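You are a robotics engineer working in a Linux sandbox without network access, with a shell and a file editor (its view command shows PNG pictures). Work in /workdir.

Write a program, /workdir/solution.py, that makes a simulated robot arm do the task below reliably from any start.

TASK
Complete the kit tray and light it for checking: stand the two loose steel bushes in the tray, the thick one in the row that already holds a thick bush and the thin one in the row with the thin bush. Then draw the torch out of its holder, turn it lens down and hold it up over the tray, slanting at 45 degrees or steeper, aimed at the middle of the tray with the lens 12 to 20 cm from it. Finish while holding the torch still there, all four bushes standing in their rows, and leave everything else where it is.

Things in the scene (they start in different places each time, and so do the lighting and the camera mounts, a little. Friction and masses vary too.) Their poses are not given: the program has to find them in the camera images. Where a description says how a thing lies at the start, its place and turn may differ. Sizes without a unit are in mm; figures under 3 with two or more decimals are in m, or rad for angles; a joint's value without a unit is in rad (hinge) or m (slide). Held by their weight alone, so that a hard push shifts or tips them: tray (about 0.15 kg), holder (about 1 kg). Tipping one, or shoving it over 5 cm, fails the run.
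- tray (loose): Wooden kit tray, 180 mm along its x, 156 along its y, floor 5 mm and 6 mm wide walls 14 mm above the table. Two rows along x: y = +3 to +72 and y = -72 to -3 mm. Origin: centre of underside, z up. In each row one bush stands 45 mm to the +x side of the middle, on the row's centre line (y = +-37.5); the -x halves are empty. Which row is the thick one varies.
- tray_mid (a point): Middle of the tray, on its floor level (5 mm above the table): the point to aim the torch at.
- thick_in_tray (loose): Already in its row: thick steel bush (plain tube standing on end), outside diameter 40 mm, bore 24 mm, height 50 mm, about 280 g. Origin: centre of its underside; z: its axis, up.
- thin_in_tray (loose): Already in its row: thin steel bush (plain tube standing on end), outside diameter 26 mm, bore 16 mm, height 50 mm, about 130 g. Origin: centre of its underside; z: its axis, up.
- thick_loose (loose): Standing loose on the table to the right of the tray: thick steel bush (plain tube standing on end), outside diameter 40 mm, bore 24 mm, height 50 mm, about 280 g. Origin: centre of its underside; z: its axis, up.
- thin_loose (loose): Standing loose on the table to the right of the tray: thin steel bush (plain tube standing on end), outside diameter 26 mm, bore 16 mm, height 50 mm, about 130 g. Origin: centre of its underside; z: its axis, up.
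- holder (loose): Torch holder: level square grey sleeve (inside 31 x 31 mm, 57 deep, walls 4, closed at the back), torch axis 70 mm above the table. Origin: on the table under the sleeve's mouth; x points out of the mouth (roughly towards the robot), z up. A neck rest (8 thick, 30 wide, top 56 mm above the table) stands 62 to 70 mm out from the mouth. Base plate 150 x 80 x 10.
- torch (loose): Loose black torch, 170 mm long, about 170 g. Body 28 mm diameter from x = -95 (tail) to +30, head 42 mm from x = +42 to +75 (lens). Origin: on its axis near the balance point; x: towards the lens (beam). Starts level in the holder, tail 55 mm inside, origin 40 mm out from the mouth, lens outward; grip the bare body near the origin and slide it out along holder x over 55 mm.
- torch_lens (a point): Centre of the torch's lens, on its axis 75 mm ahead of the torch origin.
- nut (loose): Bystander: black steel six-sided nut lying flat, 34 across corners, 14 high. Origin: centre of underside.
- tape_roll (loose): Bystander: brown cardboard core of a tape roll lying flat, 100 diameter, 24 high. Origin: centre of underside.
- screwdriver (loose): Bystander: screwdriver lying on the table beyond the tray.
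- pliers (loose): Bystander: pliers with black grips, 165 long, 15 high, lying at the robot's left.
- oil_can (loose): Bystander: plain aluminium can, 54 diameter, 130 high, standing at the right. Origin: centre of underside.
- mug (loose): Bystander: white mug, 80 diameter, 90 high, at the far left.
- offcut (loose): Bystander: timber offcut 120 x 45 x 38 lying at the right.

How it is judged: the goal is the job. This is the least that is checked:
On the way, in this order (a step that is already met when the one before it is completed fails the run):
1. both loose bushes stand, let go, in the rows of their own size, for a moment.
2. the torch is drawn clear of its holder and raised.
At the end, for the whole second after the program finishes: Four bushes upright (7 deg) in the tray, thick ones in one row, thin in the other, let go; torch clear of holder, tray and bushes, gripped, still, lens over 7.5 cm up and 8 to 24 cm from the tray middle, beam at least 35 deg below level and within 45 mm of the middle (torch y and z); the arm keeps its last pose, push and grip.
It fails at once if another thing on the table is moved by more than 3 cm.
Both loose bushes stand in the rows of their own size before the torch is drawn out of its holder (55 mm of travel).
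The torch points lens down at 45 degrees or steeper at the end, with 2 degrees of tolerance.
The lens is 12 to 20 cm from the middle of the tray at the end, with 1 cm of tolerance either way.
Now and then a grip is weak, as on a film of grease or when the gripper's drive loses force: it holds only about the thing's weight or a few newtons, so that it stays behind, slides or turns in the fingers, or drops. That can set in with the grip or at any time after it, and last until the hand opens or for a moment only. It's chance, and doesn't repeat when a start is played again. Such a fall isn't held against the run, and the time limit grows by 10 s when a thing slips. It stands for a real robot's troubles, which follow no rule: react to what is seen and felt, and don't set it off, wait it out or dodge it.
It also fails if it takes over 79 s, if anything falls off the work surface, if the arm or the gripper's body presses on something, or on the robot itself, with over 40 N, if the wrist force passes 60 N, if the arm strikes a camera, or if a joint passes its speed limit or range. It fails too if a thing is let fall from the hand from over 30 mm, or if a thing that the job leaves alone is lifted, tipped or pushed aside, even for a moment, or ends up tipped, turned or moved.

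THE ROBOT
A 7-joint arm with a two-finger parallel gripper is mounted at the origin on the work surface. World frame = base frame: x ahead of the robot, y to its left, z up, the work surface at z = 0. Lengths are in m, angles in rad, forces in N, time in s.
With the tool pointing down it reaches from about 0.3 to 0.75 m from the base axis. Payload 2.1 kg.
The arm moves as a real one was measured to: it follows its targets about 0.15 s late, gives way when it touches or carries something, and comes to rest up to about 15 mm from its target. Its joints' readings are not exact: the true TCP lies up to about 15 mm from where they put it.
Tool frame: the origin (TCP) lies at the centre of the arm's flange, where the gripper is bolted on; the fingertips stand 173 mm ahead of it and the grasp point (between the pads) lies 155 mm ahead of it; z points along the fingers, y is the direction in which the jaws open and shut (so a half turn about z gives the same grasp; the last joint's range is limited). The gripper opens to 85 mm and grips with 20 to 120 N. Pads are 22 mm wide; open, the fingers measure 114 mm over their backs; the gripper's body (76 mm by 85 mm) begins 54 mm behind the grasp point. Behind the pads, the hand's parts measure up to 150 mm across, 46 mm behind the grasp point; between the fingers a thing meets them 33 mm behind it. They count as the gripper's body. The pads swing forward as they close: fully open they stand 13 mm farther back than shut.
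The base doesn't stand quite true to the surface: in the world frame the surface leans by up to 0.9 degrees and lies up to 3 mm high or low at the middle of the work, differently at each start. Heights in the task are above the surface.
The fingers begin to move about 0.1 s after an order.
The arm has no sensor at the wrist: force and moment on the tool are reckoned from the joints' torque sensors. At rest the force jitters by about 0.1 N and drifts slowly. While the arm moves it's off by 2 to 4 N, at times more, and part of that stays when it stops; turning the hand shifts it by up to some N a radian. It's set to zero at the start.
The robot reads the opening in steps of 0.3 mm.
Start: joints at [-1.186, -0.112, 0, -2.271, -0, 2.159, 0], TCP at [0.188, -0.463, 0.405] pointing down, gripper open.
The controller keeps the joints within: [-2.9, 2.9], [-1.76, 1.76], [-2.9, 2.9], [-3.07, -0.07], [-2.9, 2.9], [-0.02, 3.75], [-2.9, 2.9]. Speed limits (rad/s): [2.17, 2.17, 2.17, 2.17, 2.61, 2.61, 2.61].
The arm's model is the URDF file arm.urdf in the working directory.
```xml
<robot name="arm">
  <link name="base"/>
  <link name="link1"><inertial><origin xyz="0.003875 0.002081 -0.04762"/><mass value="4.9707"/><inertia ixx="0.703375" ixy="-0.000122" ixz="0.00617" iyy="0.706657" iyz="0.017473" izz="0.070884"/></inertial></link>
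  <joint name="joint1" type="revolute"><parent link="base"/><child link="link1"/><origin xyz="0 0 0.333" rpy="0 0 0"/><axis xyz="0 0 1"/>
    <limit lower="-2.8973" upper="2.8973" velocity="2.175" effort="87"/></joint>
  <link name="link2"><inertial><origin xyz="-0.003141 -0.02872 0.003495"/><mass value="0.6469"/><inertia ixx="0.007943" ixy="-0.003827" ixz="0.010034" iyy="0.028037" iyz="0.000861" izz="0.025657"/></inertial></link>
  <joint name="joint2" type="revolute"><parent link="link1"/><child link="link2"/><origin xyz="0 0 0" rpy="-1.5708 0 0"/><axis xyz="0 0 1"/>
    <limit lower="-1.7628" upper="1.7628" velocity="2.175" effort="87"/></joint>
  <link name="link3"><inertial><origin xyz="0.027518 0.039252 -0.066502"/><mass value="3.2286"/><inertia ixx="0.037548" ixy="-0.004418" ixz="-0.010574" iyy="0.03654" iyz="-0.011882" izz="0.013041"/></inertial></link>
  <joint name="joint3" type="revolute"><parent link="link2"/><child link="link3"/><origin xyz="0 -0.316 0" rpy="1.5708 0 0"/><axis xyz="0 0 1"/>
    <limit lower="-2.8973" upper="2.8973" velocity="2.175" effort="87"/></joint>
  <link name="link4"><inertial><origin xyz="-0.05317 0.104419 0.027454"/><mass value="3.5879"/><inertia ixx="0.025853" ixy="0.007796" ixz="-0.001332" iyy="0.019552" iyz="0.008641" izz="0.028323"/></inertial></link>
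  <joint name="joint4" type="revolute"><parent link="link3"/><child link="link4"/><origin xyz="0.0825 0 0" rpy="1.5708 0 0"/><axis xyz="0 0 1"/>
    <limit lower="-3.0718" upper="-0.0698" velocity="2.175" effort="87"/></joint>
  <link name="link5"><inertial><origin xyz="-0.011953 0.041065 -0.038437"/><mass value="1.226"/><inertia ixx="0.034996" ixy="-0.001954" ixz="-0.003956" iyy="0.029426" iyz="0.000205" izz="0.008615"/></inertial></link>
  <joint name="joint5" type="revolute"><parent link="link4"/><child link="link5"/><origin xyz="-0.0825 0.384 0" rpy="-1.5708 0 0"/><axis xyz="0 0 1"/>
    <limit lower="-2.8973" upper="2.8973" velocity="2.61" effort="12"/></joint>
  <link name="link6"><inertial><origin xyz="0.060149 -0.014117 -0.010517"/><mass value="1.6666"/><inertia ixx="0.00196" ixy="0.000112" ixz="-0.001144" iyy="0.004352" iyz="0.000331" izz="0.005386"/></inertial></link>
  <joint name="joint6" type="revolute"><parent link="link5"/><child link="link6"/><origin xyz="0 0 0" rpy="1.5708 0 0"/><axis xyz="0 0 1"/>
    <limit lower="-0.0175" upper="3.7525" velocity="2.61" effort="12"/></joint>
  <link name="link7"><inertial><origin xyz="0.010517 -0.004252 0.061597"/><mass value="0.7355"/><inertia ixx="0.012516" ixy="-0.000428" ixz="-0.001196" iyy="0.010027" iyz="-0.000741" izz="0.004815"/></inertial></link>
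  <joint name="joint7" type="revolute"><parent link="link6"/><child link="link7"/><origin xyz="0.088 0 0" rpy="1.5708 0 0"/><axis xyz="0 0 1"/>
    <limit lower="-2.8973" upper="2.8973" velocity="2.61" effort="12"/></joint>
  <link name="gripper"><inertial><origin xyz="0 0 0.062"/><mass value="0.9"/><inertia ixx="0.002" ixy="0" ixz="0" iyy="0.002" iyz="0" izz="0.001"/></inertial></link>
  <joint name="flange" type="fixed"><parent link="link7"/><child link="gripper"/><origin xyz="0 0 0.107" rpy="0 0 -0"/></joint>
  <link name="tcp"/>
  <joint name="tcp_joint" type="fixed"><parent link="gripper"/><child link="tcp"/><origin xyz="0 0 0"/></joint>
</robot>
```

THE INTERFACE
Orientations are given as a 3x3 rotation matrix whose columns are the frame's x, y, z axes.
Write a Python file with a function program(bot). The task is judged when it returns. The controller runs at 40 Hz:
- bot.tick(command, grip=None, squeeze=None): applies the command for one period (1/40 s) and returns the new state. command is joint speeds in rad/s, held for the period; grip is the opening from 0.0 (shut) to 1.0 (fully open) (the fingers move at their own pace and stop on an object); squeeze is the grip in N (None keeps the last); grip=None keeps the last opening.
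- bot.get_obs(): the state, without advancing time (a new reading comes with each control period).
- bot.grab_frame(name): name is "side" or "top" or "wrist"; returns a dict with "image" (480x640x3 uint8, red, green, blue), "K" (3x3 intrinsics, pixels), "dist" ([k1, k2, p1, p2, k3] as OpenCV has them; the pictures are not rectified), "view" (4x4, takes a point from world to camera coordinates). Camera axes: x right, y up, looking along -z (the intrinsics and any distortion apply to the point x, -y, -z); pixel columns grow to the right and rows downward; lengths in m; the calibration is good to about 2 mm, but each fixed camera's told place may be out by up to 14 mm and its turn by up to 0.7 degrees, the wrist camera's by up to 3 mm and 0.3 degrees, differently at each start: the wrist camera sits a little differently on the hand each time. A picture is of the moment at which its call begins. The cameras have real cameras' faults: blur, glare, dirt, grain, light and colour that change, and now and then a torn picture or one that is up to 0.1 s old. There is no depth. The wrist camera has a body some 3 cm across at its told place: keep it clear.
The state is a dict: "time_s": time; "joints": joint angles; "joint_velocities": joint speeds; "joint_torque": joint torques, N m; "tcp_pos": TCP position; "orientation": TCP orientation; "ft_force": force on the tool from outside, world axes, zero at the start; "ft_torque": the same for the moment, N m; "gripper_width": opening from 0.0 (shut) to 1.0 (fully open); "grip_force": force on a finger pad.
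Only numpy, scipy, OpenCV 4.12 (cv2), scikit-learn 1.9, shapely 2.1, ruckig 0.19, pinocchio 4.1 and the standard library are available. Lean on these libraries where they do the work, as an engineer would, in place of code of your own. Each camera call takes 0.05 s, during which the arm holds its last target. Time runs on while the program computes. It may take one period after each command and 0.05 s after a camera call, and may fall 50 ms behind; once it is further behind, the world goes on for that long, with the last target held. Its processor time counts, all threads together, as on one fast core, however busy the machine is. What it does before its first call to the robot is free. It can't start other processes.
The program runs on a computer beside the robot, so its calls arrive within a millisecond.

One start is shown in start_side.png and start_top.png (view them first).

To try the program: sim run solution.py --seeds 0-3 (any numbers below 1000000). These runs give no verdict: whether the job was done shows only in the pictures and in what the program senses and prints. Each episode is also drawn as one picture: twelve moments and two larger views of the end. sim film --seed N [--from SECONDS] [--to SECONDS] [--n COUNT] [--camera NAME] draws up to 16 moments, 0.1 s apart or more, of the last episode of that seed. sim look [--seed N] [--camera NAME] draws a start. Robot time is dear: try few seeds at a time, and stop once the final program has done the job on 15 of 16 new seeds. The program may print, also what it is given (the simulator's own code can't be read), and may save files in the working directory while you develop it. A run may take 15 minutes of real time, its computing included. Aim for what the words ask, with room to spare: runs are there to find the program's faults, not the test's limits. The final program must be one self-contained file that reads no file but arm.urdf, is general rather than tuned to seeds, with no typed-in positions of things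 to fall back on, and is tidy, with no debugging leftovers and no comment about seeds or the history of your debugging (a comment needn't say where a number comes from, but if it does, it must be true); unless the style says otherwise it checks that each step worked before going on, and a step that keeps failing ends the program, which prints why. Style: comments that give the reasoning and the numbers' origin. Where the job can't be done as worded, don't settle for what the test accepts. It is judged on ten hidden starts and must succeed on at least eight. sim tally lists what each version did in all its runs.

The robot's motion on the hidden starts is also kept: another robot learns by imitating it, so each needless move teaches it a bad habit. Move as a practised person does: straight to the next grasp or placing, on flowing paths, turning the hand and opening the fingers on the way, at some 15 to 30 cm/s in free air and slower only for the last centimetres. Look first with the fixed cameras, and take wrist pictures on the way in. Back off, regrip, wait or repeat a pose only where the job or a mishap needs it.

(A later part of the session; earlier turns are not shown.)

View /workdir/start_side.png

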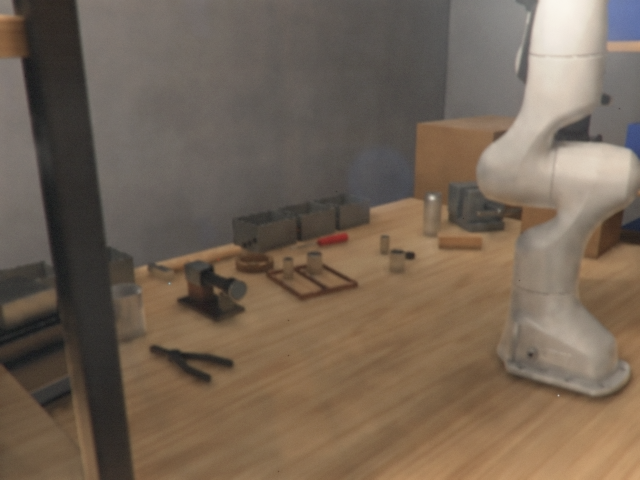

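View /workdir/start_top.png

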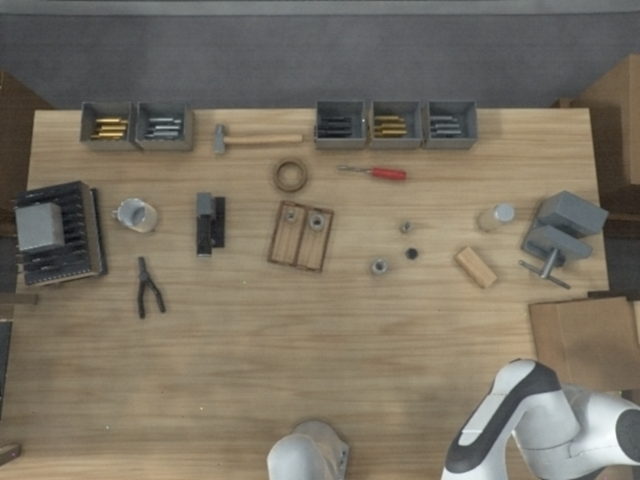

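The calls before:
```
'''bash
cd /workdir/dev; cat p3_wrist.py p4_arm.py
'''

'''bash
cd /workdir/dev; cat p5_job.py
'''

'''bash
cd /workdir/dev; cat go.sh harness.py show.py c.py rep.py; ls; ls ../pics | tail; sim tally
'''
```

```text
# ---------------------------------------------------------------- close up, from the wrist camera

# An edge is rows of (point, direction along it, sign, may be hidden). The sign weighs the steps
# in the three tones across the edge, and a step in brightness either way. Steps are taken
# towards the inside of an outline that runs anticlockwise as the camera sees it.
BLUER, DARKER, ANY = (0, 0.7, 0, 0.4), (-0.7, 0, 0, 0.3), (0, 0, 0, 0.5)
REDDER = (0, -0.15, 1.3, 0)     # no brightness: the tray's walls are as dark as their shadows
BEZEL = 69      # mm along the torch to where its bright rim begins, measured in the pictures
Outline = namedtuple("Outline", "edges hiders")
Fix = namedtuple("Fix", "position rotation support covariance")


def edge(points, change, low=False, closed=False):
    along = np.roll(points, -1, 0) - np.roll(points, 1, 0) if closed else np.gradient(points, axis=0)
    along /= np.linalg.norm(along, axis=1, keepdims=True)
    return np.c_[points, along, np.tile([*change, low], (len(points), 1))]


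def line(a, b, change, low=False, spacing=4):
    """A straight edge between points given in mm, stopping short of its corners."""
    n = max(int(np.linalg.norm(np.subtract(b, a)) / spacing), 2)
    return edge(np.linspace(a, b, n + 2)[1:-1] * MM, change, low)


def rectangle(eye, x0, x1, y0, y1, top, foot, change, low=False, spacing=4, hollow=False):
    """Outline of a block or a hollow: a side's foot where its face shows, or else its top."""
    corners = np.array([(x0, y0), (x1, y0), (x1, y1), (x0, y1)])
    sides = []
    for a, b in zip(corners, np.roll(corners, -1, 0)):
        outside = (eye[:2] / MM - a) @ (b[1] - a[1], a[0] - b[0]) > 0
        z = foot if outside != hollow else top
        sides.append(line((*a, z), (*b, z), change, low, spacing))
    return np.concatenate(sides)


def rod_sides(eye, radius, x0, x1, z, change, spacing=3):
    """The two silhouette lines of a cylinder along x; sizes in mm, the eye in m."""
    dy, dz = eye[1] / MM, eye[2] / MM - z
    towards, half = np.arctan2(dz, dy), np.arccos(radius / np.hypot(dy, dz))
    (ya, za), (yb, zb) = [(radius * np.cos(a), z + radius * np.sin(a))
                          for a in (towards + half, towards - half)]
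    return np.r_[line((x0, ya, za), (x1, ya, za), change, spacing=spacing),
                 line((x1, yb, zb), (x0, yb, zb), change, spacing=spacing)]


def rod_rim(eye, radius, x, z, change):
    """The half of a cylinder's rim that faces the eye, as the outline of its +x end."""
    a = np.arctan2(eye[2] / MM - z, eye[1] / MM) + np.linspace(1.1, -1.1, 14)
    return edge(np.c_[np.full(len(a), x), radius * np.cos(a), z + radius * np.sin(a)] * MM, change)


def standing_outline(bush, eye):
    """The steel-blue top face, which chamfers narrow by some 0.8 mm inside and out."""
    rim = disc(bush.radius - 0.8 * MM, BUSH_HEIGHT, 48)
    bore = disc(bush.bore + 0.8 * MM, BUSH_HEIGHT, 24)
    return Outline(np.r_[edge(rim, BLUER, closed=True),
                         edge(bore, (-0.3, -0.3, 0, 0.3), closed=True)], [])


def tray_outline(eye):
    walls = [rectangle(eye, -90, 90, -78, 78, 14, 0, REDDER, True, 9)]
    walls += [rectangle(eye, -84, 84, y, y + 69, 14, 5, np.negative(REDDER), True, 9, hollow=True)
              for y in (-72, 3)]
    bushes = [post(THICK.radius + 2 * MM, BUSH_HEIGHT) + (SLOT_X, y, TRAY_FLOOR)
              for y in (-ROW_Y, ROW_Y)]
    return Outline(np.concatenate(walls), bushes)


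def holder_outline(eye):
    """About the torch's origin, so that the fit is best where the fingers go."""
    edges = [rectangle(eye, -101, -40, -19.5, 19.5, 21, 21, (0.15, 0.4, 0, 0.5), spacing=3),
             rectangle(eye, -112, 38, -40, 40, -60, -70, DARKER, True, 6),
             rod_sides(eye, 21, 44, 68, 0, DARKER, 2), rod_sides(eye, 14, -25, 20, 0, ANY, 5),
             rod_rim(eye, 21, BEZEL, 0, DARKER)]
    hiders = [rod(23 * MM, 0.03, 0.077, 0), rod(16 * MM, -0.05, 0.04, 0),
              box(-103, -38, -22, 22, -60, 23)]
    return Outline(np.concatenate(edges), hiders)


def torch_outline(eye):
    return Outline(np.r_[rod_sides(eye, 21, 44, 66, 0, DARKER, 1.5),
                         rod_sides(eye, 14, 14, 28, 0, DARKER, 2),
                         rod_rim(eye, 21, BEZEL, 0, DARKER), rod_rim(eye, 21, BEZEL, 0, DARKER)], [])


def pads_outline(eye):
    """The tips and far edges of the fully open pads, in the flange's frame."""
    edges = []
    for y in (-42.5, 42.5):
        way = 1 if y < 0 else -1
        for ends in ([(-8, y, 159.2), (6, y, 159.2)], [(10.1, y, 154), (10.1, y, 132)],
                     [(-11.9, 1.14 * y, 159.2), (-11.9, y, 159.2)]):
            edges.append(line(*ends[::way], DARKER, spacing=1))
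    return Outline(np.concatenate(edges), [])


class WristPicture(Picture):
    """A wrist frame, with what the hand hides blanked out and its motion blur known."""
    EXPOSURE = 0.03         # s, judged from the smear in moving pictures

    def __init__(self, frame, obs, twist, held=()):
        super().__init__(frame)
        self.twist, self.centre = twist, obs["tcp_pos"] + GRASP_POINT * obs["orientation"][:, 2]
        # Plain brightness relative to the wood's: the log would shift a blurred edge.
        self.tones[..., 0] = np.exp(self.tones[..., 0] - np.median(self.tones[:320:16, ::16, 0]))
        self.tones = cv2.GaussianBlur(self.tones, (5, 5), 1.0)
        self.clear = np.zeros(self.tones.shape[:2], np.uint8)
        self.clear[4:-4, 4:-4] = 1
        # Palm, fingers and their links in the flange's frame, sized from the wrist pictures.
        half = obs["gripper_width"] * 42.5
        tip = 174 - 13 * obs["gripper_width"] ** 3
        parts = [box(-30, 30, -42, 42, 60, 82)]
        for side in (-1, 1):
            parts += [box(-13, 13, side * (half - 3), side * (half + 17), 105, tip),
                      np.r_[box(-21, 21, side * 5, side * 70, 60, 72),
                            box(-21, 21, side * (half - 3), side * (half + 34), 100, tip - 42)]]
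        for part in parts:
            self.blank(self.clear, part @ obs["orientation"].T + obs["tcp_pos"])
        for part in held:
            self.blank(self.clear, part)

    def seen(self, outline, position, rotation):
        """The visible edge points: world places, pixels, normals, tone changes, blur in pixels."""
        edges, hiders = outline((self.eye - position) @ rotation)
        points = edges[:, :3] @ rotation.T + position
        at = self.pixels(points)
        along = self.pixels(points + MM * edges[:, 3:6] @ rotation.T) - at
        normal = np.c_[along[:, 1], -along[:, 0]] / np.linalg.norm(along, axis=1, keepdims=True)
        open_view = self.clear.copy()
        for part in hiders:
            self.blank(open_view, part @ rotation.T + position)
        u, v = np.clip(np.rint(at), 0, (639, 479)).astype(int).T
        ok = np.where(edges[:, 10] > 0, open_view[v, u], self.clear[v, u]) > 0
        drift = self.EXPOSURE * (self.twist[:3] + np.cross(self.twist[3:], points - self.centre))
        blur = abs(((self.pixels(points - drift) - at) * normal).sum(1))
        return points[ok], at[ok], normal[ok], edges[ok, 6:10].astype(np.float32), blur[ok]

    def slopes(self, points, at):
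        """How each pixel moves as its point moves: N x 2 x 3."""
        return (self.pixels(points[:, None] + MM * np.eye(3)) - at[:, None]).transpose(0, 2, 1) / MM

    def contrast(self, at, normal, change, gap):
        """Strength of the edge at each of N x M pixels."""
        reach = (gap[:, None] * normal)[:, None]
        step = sample(self.tones, at + reach) - sample(self.tones, at - reach)
        return np.maximum((step @ change[:, :3, None])[..., 0] + abs(step[..., 0]) * change[:, 3:], 0)

    def riding(self):
        """The same picture for a thing in the hand, which the hand neither blurs nor hides."""
        other = copy(self)
        other.twist, other.clear = np.zeros(6), np.pad(np.ones((472, 632), np.uint8), 4)
        return other

    def search(self, outline, position, rotation, shifts):
        """The position moved by the one of `shifts` at which most edges meet contrast."""
        points, at, normal, change, blur = self.seen(outline, position, rotation)
        if len(points) < 30:
            return position
        some = slice(None, None, -(-len(points) // 80))
        moved = self.pixels(points[some, None] + shifts) if len(shifts) < 100 else \
            at[some, None] + shifts @ self.slopes(points[some], at[some]).transpose(0, 2, 1)
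        strength = self.contrast(moved, normal[some], change[some], 3.5 + blur[some] / 3)
        return position + shifts[np.tanh(strength / 0.25).mean(0).argmax()]

    def fit(self, outline, position, rotation, freedom):
        """Pull the outline onto the picture's edges by robust least squares.

        `freedom` is how far the thing may be expected to stray along and about its own axes.
        Returns None if too little is in view. Support is the share of edge points that match.
        """
        moved, stiffness = np.zeros(6), 1 / np.square(freedom)
        for span in (10, 7, 4, 3):
            points, at, normal, change, blur = self.seen(outline, position, rotation)
            if len(points) < 30:
                return None
            offsets = np.arange(-span, span + 0.1, 0.5)
            strength = self.contrast(at[:, None] + offsets[:, None] * normal[:, None],
                                     normal, change, 1.5 + blur / 3)
            peak = (strength * (1 - 0.5 * (offsets / span) ** 2)).argmax(1)
            near = np.clip(peak[:, None] + np.arange(-3, 4), 0, len(offsets) - 1)
            height = np.take_along_axis(strength, near, 1)
            mass = (height - height.min(1, keepdims=True)) ** 2 + 1e-9
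            miss = (mass * offsets[near]).sum(1) / mass.sum(1)
            trust = np.tanh(height.max(1) / 0.12) ** 2
            scatter = 1 + blur / 5
            push = np.einsum("ni,nij->nj", normal, self.slopes(points, at))
            jacobian = np.c_[push @ rotation, np.cross(points - position, push) @ rotation]
            step = np.zeros(6)
            for _ in range(5):
                off = (miss - jacobian @ step) / scatter
                # Neighbouring edge points err alike, so each counts as three times less sure.
                weighted = jacobian.T * trust / (1 + (3 * off / span) ** 2) ** 2 / (3 * scatter) ** 2
                information = weighted @ jacobian + np.diag(stiffness)
                step = np.linalg.solve(information, weighted @ miss - stiffness * moved)
            position, rotation = position + rotation @ step[:3], rotation @ pin.exp3(step[3:])
            moved += step
        self.dbg = (at + miss[:, None] * normal, trust, miss - jacobian @ step, points)
        covariance = rotation @ np.linalg.inv(information)[:3, :3] @ rotation.T
        return Fix(position, rotation, np.mean(trust * (abs(off) < 1.5)), covariance)


class Sighting:
    """A resting thing's pose in the arm's frame, from the wrist pictures so far.

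    A stale or torn picture gives a fix that disagrees with the others and is outvoted.
    """

    def __init__(self, outline, pose, reach, turns):
        self.outline, self.pose, self.reach = outline, pose, reach
        self.freedom = [0.03, 0.03, 0.015] + ([0.012, 0.012, 0.06] if turns else [1e-4] * 3)
        self.fixes, self.agreeing, self.error = [], 0, 1.0

    def add(self, picture):
        reach = 0.012 if self.agreeing > 1 else self.reach
        ticks = np.arange(-reach, reach + MM, 2 * MM)
        shifts = np.stack(np.meshgrid(ticks, ticks, [0]), -1).reshape(-1, 3)
        rotation = rot_z(self.pose[3])
        start = picture.search(self.outline, self.pose[:3], rotation, shifts)
        fix = picture.fit(self.outline, start, rotation, self.freedom)
        if fix is None or fix.support < 0.3:
            return
        yaw = self.pose[3] + pin.log3(rotation.T @ fix.rotation)[2]
        # Besides the fit's own doubt: some 10 ms of timing, and the arm's play.
        timing = 0.01 * picture.twist[:3]
        covariance = fix.covariance + np.outer(timing, timing) + (0.7 * MM) ** 2 * np.eye(3)
        self.fixes.append((fix.position, yaw, covariance, fix.support))
        positions, yaws, covariances, supports = map(np.array, zip(*self.fixes))
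        apart = positions[:, None] - positions
        doubt = np.linalg.inv(covariances[:, None] + covariances)
        agree = np.einsum("abi,abij,abj->ab", apart, doubt, apart) < 3 ** 2
        weights = 1 / np.trace(covariances, axis1=1, axis2=2)
        group = agree[(agree @ (supports * np.sqrt(weights))).argmax()]
        informations = np.linalg.inv(covariances[group])
        total = np.linalg.inv(informations.sum(0))
        self.pose = np.r_[total @ np.einsum("aij,aj->i", informations, positions[group]),
                          np.average(yaws[group], weights=weights[group])]
        self.agreeing, self.error = group.sum(), np.sqrt(np.trace(total))


# ---------------------------------------------------------------- the arm

JOINT_LOW = np.array([-2.9, -1.76, -2.9, -3.07, -2.9, -0.02, -2.9])
JOINT_HIGH = np.array([2.9, 1.76, 2.9, -0.07, 2.9, 3.75, 2.9])


def hand_pose(point, yaw, pitch=0.0):
    """A pose is (grasp point, yaw, tilt x, tilt y). The hand points down with its x, which leads
    away from the camera, along `yaw`; `pitch` then swings the fingers towards that side."""
    return np.r_[point, yaw, pitch * np.cos(yaw), pitch * np.sin(yaw)]


def hand_rotation(pose):
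    return pin.exp3(np.array([pose[5], -pose[4], 0])) @ rot_z(pose[3]) @ np.diag([1, -1, -1])


class Axes:
    """Jerk-limited motion of some coordinates, whose goal may change on the way."""

    def __init__(self, start):
        self.goal = np.array(start, float)
        self.pieces, self.ends = [], 0.0        # (start time, trajectory), latest first

    def at(self, t):
        """Position, velocity and acceleration."""
        if t >= self.ends or not self.pieces:
            return np.array([self.goal, 0 * self.goal, 0 * self.goal])
        began, path = next((p for p in self.pieces if p[0] <= t), self.pieces[-1])
        return np.array(path.at_time(max(t - began, 0)))

    @staticmethod
    def piece(state, acceleration, speed, goal=None):
        """From a state to rest at a goal or, without a goal, to a steady speed."""
        n = state.shape[1]
        order, path = ruckig.InputParameter(n), ruckig.Trajectory(n)
        order.current_position, order.current_velocity, order.current_acceleration = state
        order.max_acceleration, order.max_jerk = acceleration, np.multiply(acceleration, 6)
        if goal is None:
            order.control_interface, order.target_velocity = ruckig.ControlInterface.Velocity, speed
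        else:
            order.target_position, order.max_velocity = goal, np.maximum(speed, abs(state[1]))
            order.synchronization = ruckig.Synchronization.Phase
        ruckig.Ruckig(n).calculate(order, path)
        return path

    def go(self, t, goal, speed, acceleration):
        path = self.piece(self.at(t), acceleration, speed, goal)
        self.goal, self.pieces, self.ends = np.array(goal, float), [(t, path)], t + path.duration
        return self

    def slow_down(self, now, below, speed, acceleration):
        """Let a descent brake in time to be down to `speed` at the height `below`."""
        for t in np.arange(now, self.ends, DT / 2):
            braking = self.piece(self.at(t), [acceleration], [-speed])
            state = np.array(braking.at_time(braking.duration))
            if state[0, 0] < below + 2 * MM:
                if state[0, 0] > self.goal[0] + 0.15 * speed:       # else it is stopping anyway
                    rest = self.piece(state, [acceleration], [speed], self.goal)
                    self.pieces[:0] = [(t + braking.duration, rest), (t, braking)]
                    self.ends = t + braking.duration + rest.duration
                return

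    def halt(self, t, acceleration):
        path = self.piece(self.at(t), acceleration, 0 * self.goal)
        self.goal = np.array(path.at_time(path.duration)[0])
        self.pieces, self.ends = [(t, path)], t + path.duration


class Arm:
    """Leads the grasp point and the hand's yaw and pitch along smooth paths.

    Fitting a recorded run showed the arm to follow its targets after a dead time through springs
    and dampers at the joints and at the flange, against dry friction. The targets are set ahead
    of the path by what that model says it will lag; feedback takes out the rest.
    """
    DEAD_TIME = 0.075
    JOINT_SPRING = np.diag([40.0, 30, 50, 25, 35, 25, 10])
    JOINT_DAMPER = np.diag([4.5, 6.4, 4.5, 5.1, 3.0, 1.9, 0.85])
    FLANGE_SPRING = np.diag([680.0] * 3 + [13.0] * 3)
    FLANGE_DAMPER = np.diag([30.0] * 3 + [1.8] * 3)
    FRICTION = np.array([0.8, 1.1, 0.7, 0.9, 0.7, 0.85, 0.45])
    ROTORS = 0.06 * np.eye(7)
    KP, KI = 0.3, 2.5
    POSTURE = np.array([0, 0, 4e-4, 0, 0, 0, 0])       # spends the spare freedom on joint 3 = 0

    def __init__(self, bot, model):
        self.bot, self.model, self.data = bot, model, model.createData()
        self.flange = model.getFrameId("tcp")
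        self.obs = bot.get_obs()
        self.q = self.obs["joints"].copy()          # the joints on the path
        self.target = self.q.copy()                 # the controller's target: the commands' sum
        self.t = 0.0                                # the path's clock
        self.history = deque([(-1.0, self.q)], maxlen=12)
        self.trim, self.drag = np.zeros(7), np.zeros(7)
        self.grip, self.squeeze, self.load = 1.0, SQUEEZE, 0.0
        self.behind = np.zeros(6)                   # where the hand should be, less where it is
        self.yielding = False                       # in contact the feedback must not wind up
        self.watch = None                           # called after each step; may raise Slip
        x = self.obs["orientation"][:, 0]
        self.flat = Axes([*self.point[:2], np.arctan2(x[1], x[0]), 0.0, 0.0])
        self.lift = Axes([self.point[2]])

    @property
    def point(self):
        """The grasp point, by the joints' readings."""
        return self.obs["tcp_pos"] + GRASP_POINT * self.obs["orientation"][:, 2]

    @property
    def opening(self):
        return self.obs["gripper_width"] * MAX_OPENING

    def open_to(self, opening):
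        self.grip = float(np.clip(opening / MAX_OPENING, 0, 1))

    def planned(self, t):
        """The hand's pose on the path."""
        return self.state(t)[0]

    def state(self, t):
        return np.insert(self.flat.at(t), 2, self.lift.at(t)[:, 0], axis=1)

    def left(self):
        """Seconds until the path ends."""
        return max(self.flat.ends, self.lift.ends) - self.t

    def kinematics(self, q):
        """Grasp point, hand rotation, and the Jacobians of grasp point and flange."""
        flange = pin.computeFrameJacobian(self.model, self.data, q, self.flange,
                                          pin.LOCAL_WORLD_ALIGNED)
        frame = pin.updateFramePlacement(self.model, self.data, self.flange)
        reach = GRASP_POINT * frame.rotation[:, 2]
        grasp = np.r_[flange[:3] - pin.skew(reach) @ flange[3:], flange[3:]]
        return frame.translation + reach, frame.rotation.copy(), grasp, flange

    def twist(self):
        """The grasp point's velocity and the hand's rate of turn."""
        return self.kinematics(self.obs["joints"])[2] @ self.obs["joint_velocities"]

    def solve(self, q, pose, rounds=3):
        """Joints for a pose, by Newton's method from q."""
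        rotation = hand_rotation(pose)
        for _ in range(rounds):
            p, r, jacobian, _ = self.kinematics(q)
            error = np.r_[pose[:3] - p, pin.log3(rotation @ r.T)]
            q = q + np.linalg.solve(jacobian.T @ jacobian + np.diag(self.POSTURE + 2e-5),
                                    jacobian.T @ error - self.POSTURE * q)
        return q

    def step(self, idle=0.0):
        """One control period; `idle` is how long the target will then be held."""
        obs = self.bot.get_obs()
        self.t += min(obs["time_s"] - self.obs["time_s"], 3 * DT)
        times, joints = zip(*self.history)
        due = [np.interp(self.t - self.DEAD_TIME, times, j) for j in np.transpose(joints)]

        ahead = self.t + DT + idle / 2
        p, v, a = self.state(ahead)
        q = self.q = self.solve(self.q, p)
        self.history.append((ahead, q))
        before, after = (self.solve(q, p + v * s + a * s * s / 2) for s in (-0.1, 0.1))
        speed, acceleration = (after - before) / 0.2, (after - 2 * q + before) / 0.1 ** 2

        _, _, grasp, flange = self.kinematics(q)
        self.behind = grasp @ (due - obs["joints"])
        error = np.linalg.pinv(grasp, 0.02) @ self.behind
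        if not self.yielding:
            self.trim = np.clip(self.trim + self.KI * DT * error, -0.05, 0.05)
        self.drag += 0.4 * (0.8 * self.FRICTION * np.tanh(speed / 0.04)
                            + grasp[2] * 9.81 * self.load - self.drag)
        torque = ((self.JOINT_DAMPER + flange.T @ self.FLANGE_DAMPER @ flange) @ speed + self.drag
                  + (pin.crba(self.model, self.data, q) + self.ROTORS) @ acceleration)
        spring = self.JOINT_SPRING + flange.T @ self.FLANGE_SPRING @ flange
        target = q + np.linalg.solve(spring, torque) + self.trim + self.KP * error
        target = np.clip(target, JOINT_LOW + 0.04, JOINT_HIGH - 0.04)
        command = np.clip((target - self.target) / DT, -2.0, 2.0)
        self.target = self.target + command * DT
        self.obs = self.bot.tick(command, grip=self.grip, squeeze=self.squeeze)
        self.t += DT
        if self.watch:
            self.watch()

    def run(self, until, limit=10.0):
        """Follow the path until a condition holds; False if `limit` seconds pass first."""
        deadline = self.t + limit
        while not until():
            if self.t >= deadline:
                return False
            self.step()
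        return True

    def look(self):
        """A wrist frame. The target is first set to suit the 50 ms for which it will be held."""
        self.step(idle=2 * DT)
        return self.bot.grab_frame("wrist")
```

```text
# ---------------------------------------------------------------- the job

FAST, RISE, SINK, CREEP = 0.26, 0.18, 0.15, 0.028       # m/s
ACCELERATION = 0.65
MARGIN = 16 * MM            # left between the hand or its load and what it passes
BUSH_GRIP = 38 * MM         # grasp point above a bush's underside: the tips clear walls and nut
# The fingertips must reach past the torch's axis, yet pass over the neck rest 14 mm below it.
TORCH_GRIP = FINGERTIP - 7.5 * MM       # grasp point above that axis
BEAM_SLANT, BEAM_LENGTH = 60 * DEG, 0.16        # well inside "45 or steeper" and "12 to 20 cm"
# Shining from the tray's right keeps the wrist far from its limits and turns it the least.
BEAM_SIDE = -80 * DEG


def hand_parts(opening):
    """Boxes about the grasp point: pads, finger joints, knuckles, body, camera."""
    half = opening / 2 / MM
    return [box(-12, 12, -half - 15, half + 15, -25, 18), box(-20, 20, -half - 33, half + 33, -45, -25),
            box(-20, 20, -75, 75, -90, -44), box(-38, 38, -43, 43, -155, -54),
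            box(-95, -55, -43, -3, -143, -105)]


class Load:
    """A thing in the fingers. Its pose is kept in the hand's axes, from the grasp point."""

    def __init__(self, arm, shape, position, rotation):
        self.arm, self.shape, self.width = arm, shape, arm.opening
        hand = arm.obs["orientation"]
        self.position, self.rotation = (position - arm.point) @ hand, hand.T @ rotation
        self.first = None

    def world(self):
        hand = self.arm.obs["orientation"]
        return self.arm.point + hand @ self.position, hand @ self.rotation

    def parts(self):
        return [points @ self.rotation.T + self.position for points in self.shape]

    def lost(self):
        return self.arm.opening < self.width - 5 * MM

    def weak(self):
        return self.arm.obs["grip_force"] < 0.4 * SQUEEZE

    def measure(self, picture, outline, slides, freedom):
        """Its pose in the hand as this picture shows it, or None."""
        picture, (position, rotation) = picture.riding(), self.world()
        start = picture.search(outline, position, rotation, slides @ rotation.T)
        fix = picture.fit(outline, start, rotation, freedom)
        if fix is None or fix.support < 0.3:
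            return None
        hand = self.arm.obs["orientation"]
        self.support = fix.support
        return (fix.position - self.arm.point) @ hand, hand.T @ fix.rotation


class Job:
    def __init__(self, bot, model):
        self.bot = bot
        self.things, self.rows = survey(top_picture(bot))
        self.mount = np.zeros(3)        # the wrist camera's error, in the hand's frame
        self.bias = np.zeros(3)         # the arm's frame less the top camera's, as last seen
        self.doubt = 0.045              # how far off that may be
        self.arm = Arm(bot, model)
        self.load = None
        self.tray = None                # its pose in the arm's frame
        self.calibrate_wrist()

    # ---- seeing

    def wrist(self):
        frame = self.arm.look()
        obs = self.arm.obs
        shift = np.eye(4)
        shift[:3, 3] = obs["orientation"] @ self.mount
        held = [part @ obs["orientation"].T + self.arm.point for part in self.load.parts()] if self.load else []
        return WristPicture(dict(frame, view=frame["view"] @ shift), obs, self.arm.twist(), held)

    def calibrate_wrist(self):
        """The open pads are at a known place on the hand, so they show how the camera sits."""
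        for _ in range(3):
            picture = self.wrist().riding()
            flange, rotation = self.arm.obs["tcp_pos"], self.arm.obs["orientation"]
            fix = picture.fit(pads_outline, flange, rotation, [3 * MM] * 3 + [1e-4] * 3)
            if fix and fix.support > 0.7:
                self.mount = (fix.position - flange) @ rotation
                return

    def expected(self, name, point=(0, 0, 0)):
        """Pose, in the arm's frame, of a point on a thing."""
        pose = self.things[name].pose
        return np.r_[placed(pose, point) + self.bias, pose[3]]

    def record(self, name, look, pose):
        self.things[name] = Thing(look, pose - np.r_[self.bias, 0])

    # ---- keeping clear

    def gaps(self, poses, parts, skip=()):
        """For each pose, and each pairing of a part on the hand with a block on the bench: the
        sideways gap, and the grasp point's height at which they would meet."""
        blocks = [b for name, thing in self.things.items() if name not in skip for b in thing.blocks()]
        footprints, heights = map(np.array, zip(*blocks))
        rotations = np.array([hand_rotation(pose).T for pose in poses])
        gaps, levels = [], []
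        for part in parts:
            points = part @ rotations
            hulls = shapely.convex_hull(shapely.linestrings(points[..., :2] + poses[:, None, :2] - self.bias[:2]))
            gaps.append(shapely.distance(hulls[:, None], footprints))
            levels.append(heights + self.bias[2] - points[..., 2].min(1, keepdims=True))
        return np.hstack(gaps), np.hstack(levels)

    def room(self, poses, parts, skip):
        gaps, levels = self.gaps(poses, parts, skip)
        return np.where(levels + 6 * MM > poses[:, 2:3], gaps, 1).min(1)

    def roomy_yaw(self, point, opening, wish, enough, skip):
        """The yaw nearest a wish at which the upright hand has enough room at a point."""
        yaws = np.arctan2(point[1], point[0]) + np.arange(-100, 101, 10) * DEG
        room = self.room(np.array([hand_pose(point, yaw) for yaw in yaws]), hand_parts(opening), skip)
        return yaws[(np.minimum(room, enough) / (8 * MM) - abs(yaws - wish)).argmax()]

    # ---- moving

    def steer(self, goal, speed=FAST, axes=None):
        """Head for a pose along a straight line, in all but height."""
        axes, goal = axes or self.arm.flat, np.delete(goal, 2)
        way = abs(goal[:2] - axes.at(self.arm.t)[0, :2]) + MM
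        share = way.max() / np.linalg.norm(way)
        return axes.go(self.arm.t, goal, [speed * share] * 2 + [1.0, 0.7, 0.7],
                       [ACCELERATION * share] * 2 + [2.5, 1.6, 1.6])

    def climb(self, z, speed, axes=None):
        return (axes or self.arm.lift).go(self.arm.t, [z], [speed], [ACCELERATION])

    def sink(self, z, slow_below, slow):
        """Head down to z, at the `slow` speed from the height `slow_below` on."""
        arm = self.arm
        if abs(z - arm.lift.goal[0]) > 0.4 * MM:
            creeping = arm.planned(arm.t)[2] < slow_below + 2 * MM
            self.climb(z, slow if creeping else SINK)
            if not creeping:
                arm.lift.slow_down(arm.t, slow_below, slow, ACCELERATION)

    def correct(self, goal, least):
        if abs(np.delete(goal, 2) - self.arm.flat.goal).max() > least:
            self.steer(goal)

    def halt(self):
        self.arm.flat.halt(self.arm.t, [1.0, 1.0, 3.0, 2.0, 2.0])
        self.arm.lift.halt(self.arm.t, [1.0])

    def set_off(self, goal, opening, rise, meanwhile=lambda: None):
        """Start for a pose on an arc: up, over, and down from at least `rise` above it.

        The three motions overlap as far as the things underneath allow. Returns once the hand is
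        moving over, with the time at which it may start down.
        """
        arm = self.arm
        z = arm.planned(arm.t)[2]
        flat = self.steer(goal, axes=Axes(arm.flat.goal))
        times = np.linspace(0, flat.ends - arm.t, 30)
        track = np.insert([flat.at(arm.t + t)[0] for t in times], 2, 0, axis=1)
        parts = hand_parts(max(opening, arm.opening)) + (self.load.parts() if self.load else [])
        gaps, levels = self.gaps(track, parts)
        floor = np.where(gaps < MARGIN, levels, 0).max(1) + MARGIN
        # Anywhere there may be something as low as the tray's walls.
        floor = np.maximum(floor, self.bias[2] + TRAY_WALL + MARGIN + max(p[:, 2].max() for p in parts))
        leaving, arriving = (np.linalg.norm((track - end)[:, [0, 1, 3, 4, 5]] * (1, 1, 0.04, 0.1, 0.1), axis=1)
                             < 3 * MM for end in track[[0, -1]])
        floor[leaving | arriving] = 0
        cruise = max(floor.max() + 4 * MM, goal[2] + rise, z)

        def first_clear(axes, sign):
            return next(d for d in np.arange(0, 10, 2 * DT)
                        if all(axes.at(arm.t + t + sign * d)[0, 0] >= f for t, f in zip(times, floor)))

        up = self.climb(cruise, RISE)
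        start = arm.t + first_clear(up, 1)
        floor = np.where(arriving, 0, np.maximum(floor, goal[2] + 0.7 * rise - MM))
        sink = first_clear(self.climb(goal[2], SINK, Axes([cruise])), -1)
        risen = up.ends
        while arm.t < start:
            meanwhile()
            arm.step()
        self.steer(goal)
        return max(arm.t + sink, risen - 0.2)

    def approach(self, what, sighting, goal_for, opening, careful=False):
        """Fly to a grasp, correcting it from wrist pictures.

        The fingers go down round the thing only once the pictures agree and the hand is lined up.
        A `careful` approach takes its last centimetres slowly enough for sharp pictures.
        """
        arm = self.arm
        goal = goal_for(sighting.pose)
        sink_at = self.set_off(goal, opening, 0.1, self.check_released)
        arm.open_to(opening)
        slow_zone, tolerance = (0.05, 1.6 * MM) if careful else (-1, 4 * MM)
        # Until the thing is seen, keep above all that the top camera's error could put in the way.
        gaps, levels = self.gaps(goal[None], hand_parts(opening))
        blind = max(goal[2] + 0.065, np.where(gaps < sighting.reach, levels, 0).max() + MARGIN)
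        next_look, cleared, deadline = arm.flat.ends - 0.5, False, max(sink_at, arm.flat.ends) + 3
        while not (cleared and arm.left() < 0.1):
            if arm.t > deadline:
                raise Unseen(f"the wrist camera does not find the {what}")
            self.check_released()
            # From less than 3 cm the fingers hide too much.
            if arm.t >= next_look and (not cleared or arm.point[2] > goal[2] + 0.032):
                sighting.add(self.wrist())
                next_look = arm.t + 0.12
                goal = goal_for(sighting.pose)
                self.correct(goal, 0.4 * MM)
            off = np.linalg.norm(arm.planned(arm.t + 0.25)[:2] - goal[:2])
            cleared = cleared or (arm.t >= sink_at and off < 3 * MM
                                  and sighting.agreeing > 1 and sighting.error < tolerance)
            if arm.t >= sink_at:
                near = sighting.agreeing and off < MARGIN
                self.sink(goal[2] if cleared else goal[2] + 0.032 if near else blind, goal[2] + slow_zone, 0.075)
            arm.step()

    def check_released(self):
        pass

    def close_on(self, width):
        """Shut the fingers and check that they hold something of that width firmly."""
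        arm = self.arm
        arm.open_to(0)
        arm.run(lambda: arm.opening < width + 3 * MM and arm.obs["grip_force"] > 0.7 * SQUEEZE, 0.9)
        if abs(arm.opening - width) > 5 * MM or arm.obs["grip_force"] < 0.5 * SQUEEZE:
            raise Slip(f"the fingers closed to {arm.opening / MM:.0f} mm with {arm.obs['grip_force']:.0f} N")

    def hold(self, load, mass):
        def watch():
            if load.lost():
                raise Slip("it fell from the fingers")
        self.load, self.arm.load, self.arm.watch = load, mass, watch

    def release(self, opening):
        arm = self.arm
        self.load, arm.load, arm.watch = None, 0.0, None
        wide = min(arm.opening + 7 * MM, opening - 2 * MM)
        arm.open_to(opening)
        arm.run(lambda: arm.opening > wide, 1.0)
        arm.yielding = False

    def touch_down(self, height, meanwhile=lambda: None):
        """Go down until the load rests, which it should with the grasp point at height()."""
        arm = self.arm
        forces, lags = deque(maxlen=12), deque(maxlen=12)
        while True:
            z = height()
            self.sink(z - 14 * MM, z + 5 * MM, CREEP)
            forces.append(arm.obs["ft_force"][2])
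            lags.append(-arm.behind[2])
            arm.yielding = arm.point[2] < z + 10 * MM
            # In free air the force wanders by 2 N and the lag by 2 mm, more while speeding up.
            leeway = 1 if arm.yielding else 2
            if (forces[-1] > np.median(forces) + 4.5 * leeway or arm.left() < -0.2
                    or lags[-1] > max(np.median(lags), 0) + 3 * MM * leeway):
                break
            if not arm.yielding:
                meanwhile()
            arm.step()
        print("touch %.2f dz %.1f left %.2f v %.3f" % (arm.t, (arm.point[2] - z) / MM, arm.left(), arm.twist()[2]), np.round(forces, 0)[-4:])
        self.climb(arm.point[2], CREEP)

    # ---- the bushes

    def slot(self, bush):
        return (-SLOT_X, self.rows[bush], TRAY_FLOOR)

    def order(self):
        """The bushes in the order that makes the shorter way."""
        def way(bushes):
            stops = [self.arm.point]
            for bush in bushes:
                stops += [self.expected(bush.name)[:3], self.expected("tray", self.slot(bush))[:3]]
            stops.append(self.expected("holder")[:3])
            return np.linalg.norm(np.diff(stops, axis=0)[:, :2], axis=1).sum()
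        return min(permutations((THICK, THIN)), key=way)

    def pick_bush(self, bush):
        arm = self.arm
        opening = 2 * bush.radius + 24 * MM
        pose = self.expected(bush.name)
        wish = (np.arctan2(pose[1], pose[0]) + self.things["tray"].pose[3]) / 2
        yaw = self.roomy_yaw(pose[:3] + (0, 0, BUSH_GRIP), opening, wish, 20 * MM, [bush.name])
        seen = Sighting(partial(standing_outline, bush), pose, self.doubt, False)
        self.approach(bush.name + " bush", seen, lambda p: hand_pose(p[:3] + (0, 0, BUSH_GRIP), yaw), opening)
        self.bias, self.doubt = seen.pose[:3] - self.things[bush.name].pose[:3], 0.025
        self.close_on(2 * bush.radius)
        print("grasp %.2f" % arm.t, self.bias.round(3), ((arm.point - seen.pose[:3]) / MM).round(1))
        self.hold(Load(arm, [post(bush.radius + MM, BUSH_HEIGHT)], np.r_[arm.point[:2], seen.pose[2]], np.eye(3)), bush.mass)
        del self.things[bush.name]

    def place_bush(self, bush):
        arm, load = self.arm, self.load
        tray = Sighting(tray_outline, self.expected("tray") if self.tray is None else self.tray, 0.024, True)
        opening = 2 * bush.radius + 18 * MM
        yaw = self.roomy_yaw(placed(tray.pose, self.slot(bush)) + (0, 0, BUSH_GRIP), opening,
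                             (arm.flat.goal[2] + tray.pose[3]) / 2, 12 * MM, ["tray"])
        next_look = arm.t + 0.1

        def goal():
            return hand_pose(placed(tray.pose, self.slot(bush)) + (0, 0, load.position[2]), yaw)

        def look(over=True):
            nonlocal next_look
            if arm.t >= next_look:
                picture = self.wrist()
                next_look = arm.t + 0.17
                slides = np.outer(np.arange(-30, 7, 2) * MM, (0, 0, 1))
                m = load.measure(picture, partial(standing_outline, bush), slides, [MM, MM, 3 * MM, 1e-4, 1e-4, 1e-4])
                print("   hand", m and ((m[0] / MM).round(1), round(float(load.support), 2)), end="")
                if over and arm.flat.ends - arm.t < 0.7:
                    tray.add(picture)
                    self.correct(goal(), 1.5 * MM)

        sink_at = self.set_off(goal(), 0, 0.028, partial(look, False))
        while arm.t < sink_at:
            look()
            arm.step()
        self.touch_down(lambda: goal()[2], look)
        position = load.world()[0]
        self.release(opening)
        self.tray, self.bias = tray.pose, tray.pose[:3] - self.things["tray"].pose[:3]
        self.record(bush.name, standing_look(bush), np.r_[position, 0])

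    # ---- the torch

    def draw_torch(self):
        arm = self.arm
        seen = Sighting(holder_outline, self.expected("holder", TORCH_IN_HOLDER), 0.03, True)
        self.approach("torch", seen, lambda p: hand_pose(p[:3] + (0, 0, TORCH_GRIP), wrap(p[3] - np.pi)), 64 * MM, True)
        self.bias += seen.pose[:3] - self.expected("holder", TORCH_IN_HOLDER)[:3]
        self.close_on(2 * TORCH_RADIUS)
        print("grasp %.2f" % arm.t, ((arm.point - seen.pose[:3]) @ rot_z(seen.pose[3]) / MM).round(1))
        self.hold(Load(arm, [p for p, _ in torch_parts(0, 0)], seen.pose[:3], rot_z(seen.pose[3])), TORCH_MASS)
        start, out = arm.point, rot_z(seen.pose[3])[:, 0]
        arm.yielding = True
        self.steer(hand_pose(start + 0.085 * out, arm.flat.goal[2]), 0.12)
        self.climb(arm.lift.goal[0] + MM, CREEP)
        self.next_look = arm.t
        while (arm.point - start) @ out < 0.062:
            self.watch_torch()
            arm.step()
        arm.yielding = False
        self.things["holder"].look = EMPTY_HOLDER_LOOK

    def watch_torch(self):
        if self.arm.t >= self.next_look:
            picture = self.wrist()
            self.next_look = self.arm.t + 0.2
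            m = self.load.measure(picture, torch_outline, np.outer(np.arange(-20, 21, 2) * MM, (1, 0, 0)), [0.01, MM, 2 * MM, 1e-4, 0.15, 0.02])
            print("   T", m and ((m[0] / MM).round(1), round(np.arcsin(m[1][2, 0]) / DEG, 1), round(float(self.load.support), 2)), end="")

    def aim(self):
        arm, load = self.arm, self.load
        middle = placed(self.tray, (0, 0, TRAY_FLOOR))
        axis = load.rotation[:, 0]
        goal = hand_pose(middle, np.arctan2(middle[1], middle[0]) + BEAM_SIDE, BEAM_SLANT - np.arcsin(axis[2]))
        goal[:3] -= hand_rotation(goal) @ (load.position + (TORCH_LENS + BEAM_LENGTH) * axis)
        self.set_off(goal, 0, 0, self.watch_torch)
        self.climb(goal[2], SINK)
        while arm.left() > -0.2:
            self.watch_torch()
            arm.step()
        print("\nend", arm.t, (arm.point - goal[:3]) / MM, arm.obs["joints"])


class Unseen(Failure):
    pass


def program(bot):
    model = pin.buildModelFromUrdf("arm.urdf")
    try:
        job = Job(bot, model)
        for bush in job.order():
            job.pick_bush(bush)
            job.place_bush(bush)
        job.draw_torch()
        job.aim()
    except Failure as failure:
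        print("Stopped:", failure)
```

```text
#!/bin/bash
# go.sh SEEDS [extra file]
cd /workdir; cat dev/p1_head.py dev/p2_top.py dev/p3_wrist.py dev/p4_arm.py dev/p5_job.py > dev/core.py
cat dev/core.py dev/harness.py $2 > dev/try.py
sim run dev/try.py --seeds $1 > /tmp/o; grep -v FILE /tmp/o
python3 - <<'P'
import re,os
for blk in re.split(r'(?m)^(?=seed \d+:)',open('/tmp/o').read()):
    m=re.match(r'seed (\d+):.*?FILE (\S+)',blk,re.S)
    if m: os.rename(f'/workdir/data/r{m[2]}.pkl',f'/workdir/data/run{m[1]}.pkl')
P

# ---- development harness: records everything
import pickle as _pk, time as _tm, os as _os, traceback as _tb
np.set_printoptions(precision=4,suppress=True,linewidth=200)
class _Rec:
    def __init__(s,b): s.b=b; s.ticks=[]; s.frames=[]; s.job=None; s.notes=[]
    def get_obs(s): return s.b.get_obs()
    def tick(s,c,grip=None,squeeze=None):
        o=s.b.tick(c,grip=grip,squeeze=squeeze); a=getattr(s.job,'arm',None)
        s.ticks.append((o,c,grip,a.planned(a.t+DT-a.DEAD_TIME) if a else None)); return o
    def grab_frame(s,n):
        o=s.b.get_obs(); f=s.b.grab_frame(n); s.frames.append((n,o,f)); return f
_prog=program; _init=Job.__init__
def program(bot):
    r=_Rec(bot)
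    def init(self,*a): r.job=self; _init(self,*a)
    Job.__init__=init
    _add=Sighting.add
    def add(self,pic):
        n=len(self.fixes); _add(self,pic); speed=np.linalg.norm(pic.twist[:3])
        r.notes.append((len(r.frames)-1,getattr(self.outline,'__name__','bush'),speed,np.r_[self.fixes[-1][0],self.fixes[-1][1],np.trace(self.fixes[-1][2])**.5,self.fixes[-1][3]] if len(self.fixes)>n else None,self.pose.copy(),self.agreeing))
    Sighting.add=add
    try: _prog(r)
    except BaseException: print(_tb.format_exc())
    finally:
        k='%d_%d'%(_tm.time()*1000%1e9,_os.getpid())
        _pk.dump(dict(ticks=r.ticks,frames=r.frames,notes=r.notes,mount=getattr(r.job,'mount',None)),open('/workdir/data/r%s.pkl'%k,'wb')); print('FILE',k)
from c import *
import sys
exec(open('core.py').read())
s=int(sys.argv[1]); R=pickle.load(open(f'../data/run{s}.pkl','rb'))
if 'n' in sys.argv[2]:
    for i,n,sp,fx,pose,ag in R['notes']:
        o=R['frames'][i][1]
        print('%.2f'%o['time_s'],i,n[:6],'v %.2f z %.0f'%(sp,(o['tcp_pos'][2]-.155)*1e3),None if fx is None else (fx*[1e3,1e3,1e3,1/DEG,1e3,1]).round(2),(pose*[1e3,1e3,1e3,1/DEG]).round(1),ag)
if 't' in sys.argv[2]:
    a,b,k=float(sys.argv[3]),float(sys.argv[4]),int(sys.argv[5])
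    for o,c,g,p in R['ticks'][::k]:
        if a<=o['time_s']<=b and p is not None:
            pt=o['tcp_pos']+.155*o['orientation'][:,2]
            print('%.2f'%o['time_s'],(pt*1e3).round(1),((pt-p[:3])*1e3).round(1),(pin.log3(o['orientation']@hand_rotation(p).T)/DEG).round(1),'F',o['ft_force'].round(1),'w %.1f g %.0f'%(o['gripper_width']*85,o['grip_force']),c.round(1))
if 'i' in sys.argv[2]:
    a,b=float(sys.argv[3]),float(sys.argv[4]); ims=[]
    for n,o,f in R['frames']:
        if a<=o['time_s']<=b:
            v=f['image'].copy(); cv2.putText(v,'%.2f'%o['time_s'],(5,30),0,1,(0,255,0),2); ims.append(v)
    c=3 if len(ims)<=9 else 4 if len(ims)<=16 else 6
    g=grid(ims,c); k=1800/g.shape[1]; save('a',cv2.resize(g,None,fx=k,fy=k,interpolation=cv2.INTER_AREA))
import numpy as np, pickle, cv2
np.set_printoptions(precision=4,suppress=True,linewidth=170)
def load(s): return pickle.load(open(f'/workdir/data/start{s}.pkl','rb'))
def save(n,im): cv2.imwrite('/tmp/'+n+'.png',im[...,::-1] if im.ndim==3 else im)
def grid(ims,c):
    ims=list(ims)
    while len(ims)%c: ims.append(np.zeros_like(ims[0]))
    return np.vstack([np.hstack(ims[i:i+c]) for i in range(0,len(ims),c)])
def project(f,P):
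    P=np.asarray(P,float); c=P@f['view'][:3,:3].T+f['view'][:3,3]
    x=c[...,0]/-c[...,2]; y=c[...,1]/c[...,2]
    r=x*x+y*y; k=f['dist']; s=1+r*(k[0]+r*(k[1]+r*k[4]))
    K=f['K']; return np.stack([K[0,0]*x*s+K[0,2],K[1,1]*y*s+K[1,2]],-1)
def plan(f,z,res=0.002,x=(0.25,0.85),y=(-0.6,0.6),im=None):
    X,Y=np.meshgrid(np.arange(x[1],x[0],-res),np.arange(y[1],y[0],-res),indexing='ij')
    uv=project(f,np.stack([X,Y,0*X+z],-1)).astype(np.float32)
    return cv2.remap(f['image'] if im is None else im,uv,None,cv2.INTER_CUBIC)
from c import *
def pic(R,i,G,held=()):
    n,o,f=R['frames'][i]; sh=np.eye(4); sh[:3,3]=o['orientation']@R['mount']
    return G['WristPicture'](dict(f,view=f['view']@sh),o,twist(o),held),f['image'],o
def over(P,im,ol,x,box=None,k=2):
    v=cv2.resize(im,None,fx=k,fy=k,interpolation=cv2.INTER_CUBIC)
    v[cv2.resize(P.clear,None,fx=k,fy=k)==0]//=2
    if x:
        for a in P.seen(ol,x.position,x.rotation)[1]: cv2.circle(v,tuple(np.rint(((a+.5)*k-.5)*16).astype(int)),20,(0,255,0),-1,shift=4)
    return v if box is None else v[box[2]*k:box[3]*k,box[0]*k:box[1]*k]

import pinocchio as pin
_M=pin.buildModelFromUrdf('arm.urdf'); _D=_M.createData()
def twist(o):
    v=pin.computeFrameJacobian(_M,_D,o['joints'],_M.getFrameId('tcp'),pin.LOCAL_WORLD_ALIGNED)@o['joint_velocities']
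    v[:3]+=np.cross(v[3:],.155*o['orientation'][:,2]); return v
arm.urdf
c.py
core.py
fakebot.py
go.sh
harness.py
ident.py
ident2.py
p1_head.py
p2_top.py
p3_wrist.py
p4_arm.py
p5_job.py
probe0.py
probe1.py
rep.py
show.py
t_aim.py
t_arm.py
t_fit.py
t_meas.py
t_off.py
t_tone.py
t_top.py
t_wrist.py
try.py
x_touch.py
film_50_4.png
film_50_5.png
film_50_6.png
film_50_7.png
film_50_8.png
film_50_9.png
film_54_2.png
film_54_3.png
film_54_4.png
film_54_5.png
version 1, dev/probe0.py: 1 runs, on seeds 0; peak wrist force 0 N, highest fall 0 mm, largest shift of a thing to be left alone 0 mm
version 2, dev/probe0.py: 32 runs, on seeds 0-31; peak wrist force 0 N, highest fall 0 mm, largest shift of a thing to be left alone 0 mm
version 3, dev/probe1.py: 1 runs, on seeds 0; peak wrist force 3 N, highest fall 0 mm, largest shift of a thing to be left alone 0 mm
version 4, dev/try.py: 2 runs, on seeds 0-1; peak wrist force 24 N, highest fall 0 mm, largest shift of a thing to be left alone 0 mm
version 5, dev/try.py: 6 runs, on seeds 0-5; peak wrist force 5 N, highest fall 0 mm, largest shift of a thing to be left alone 0 mm
version 6, dev/try.py: 8 runs, on seeds 2-9; peak wrist force 29 N, highest fall 1 mm, largest shift of a thing to be left alone 0 mm
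version 7, dev/try.py: 4 runs, on seeds 2-5; peak wrist force 9 N, highest fall 0 mm, largest shift of a thing to be left alone 0 mm
The program as it stands hasn't run.
```

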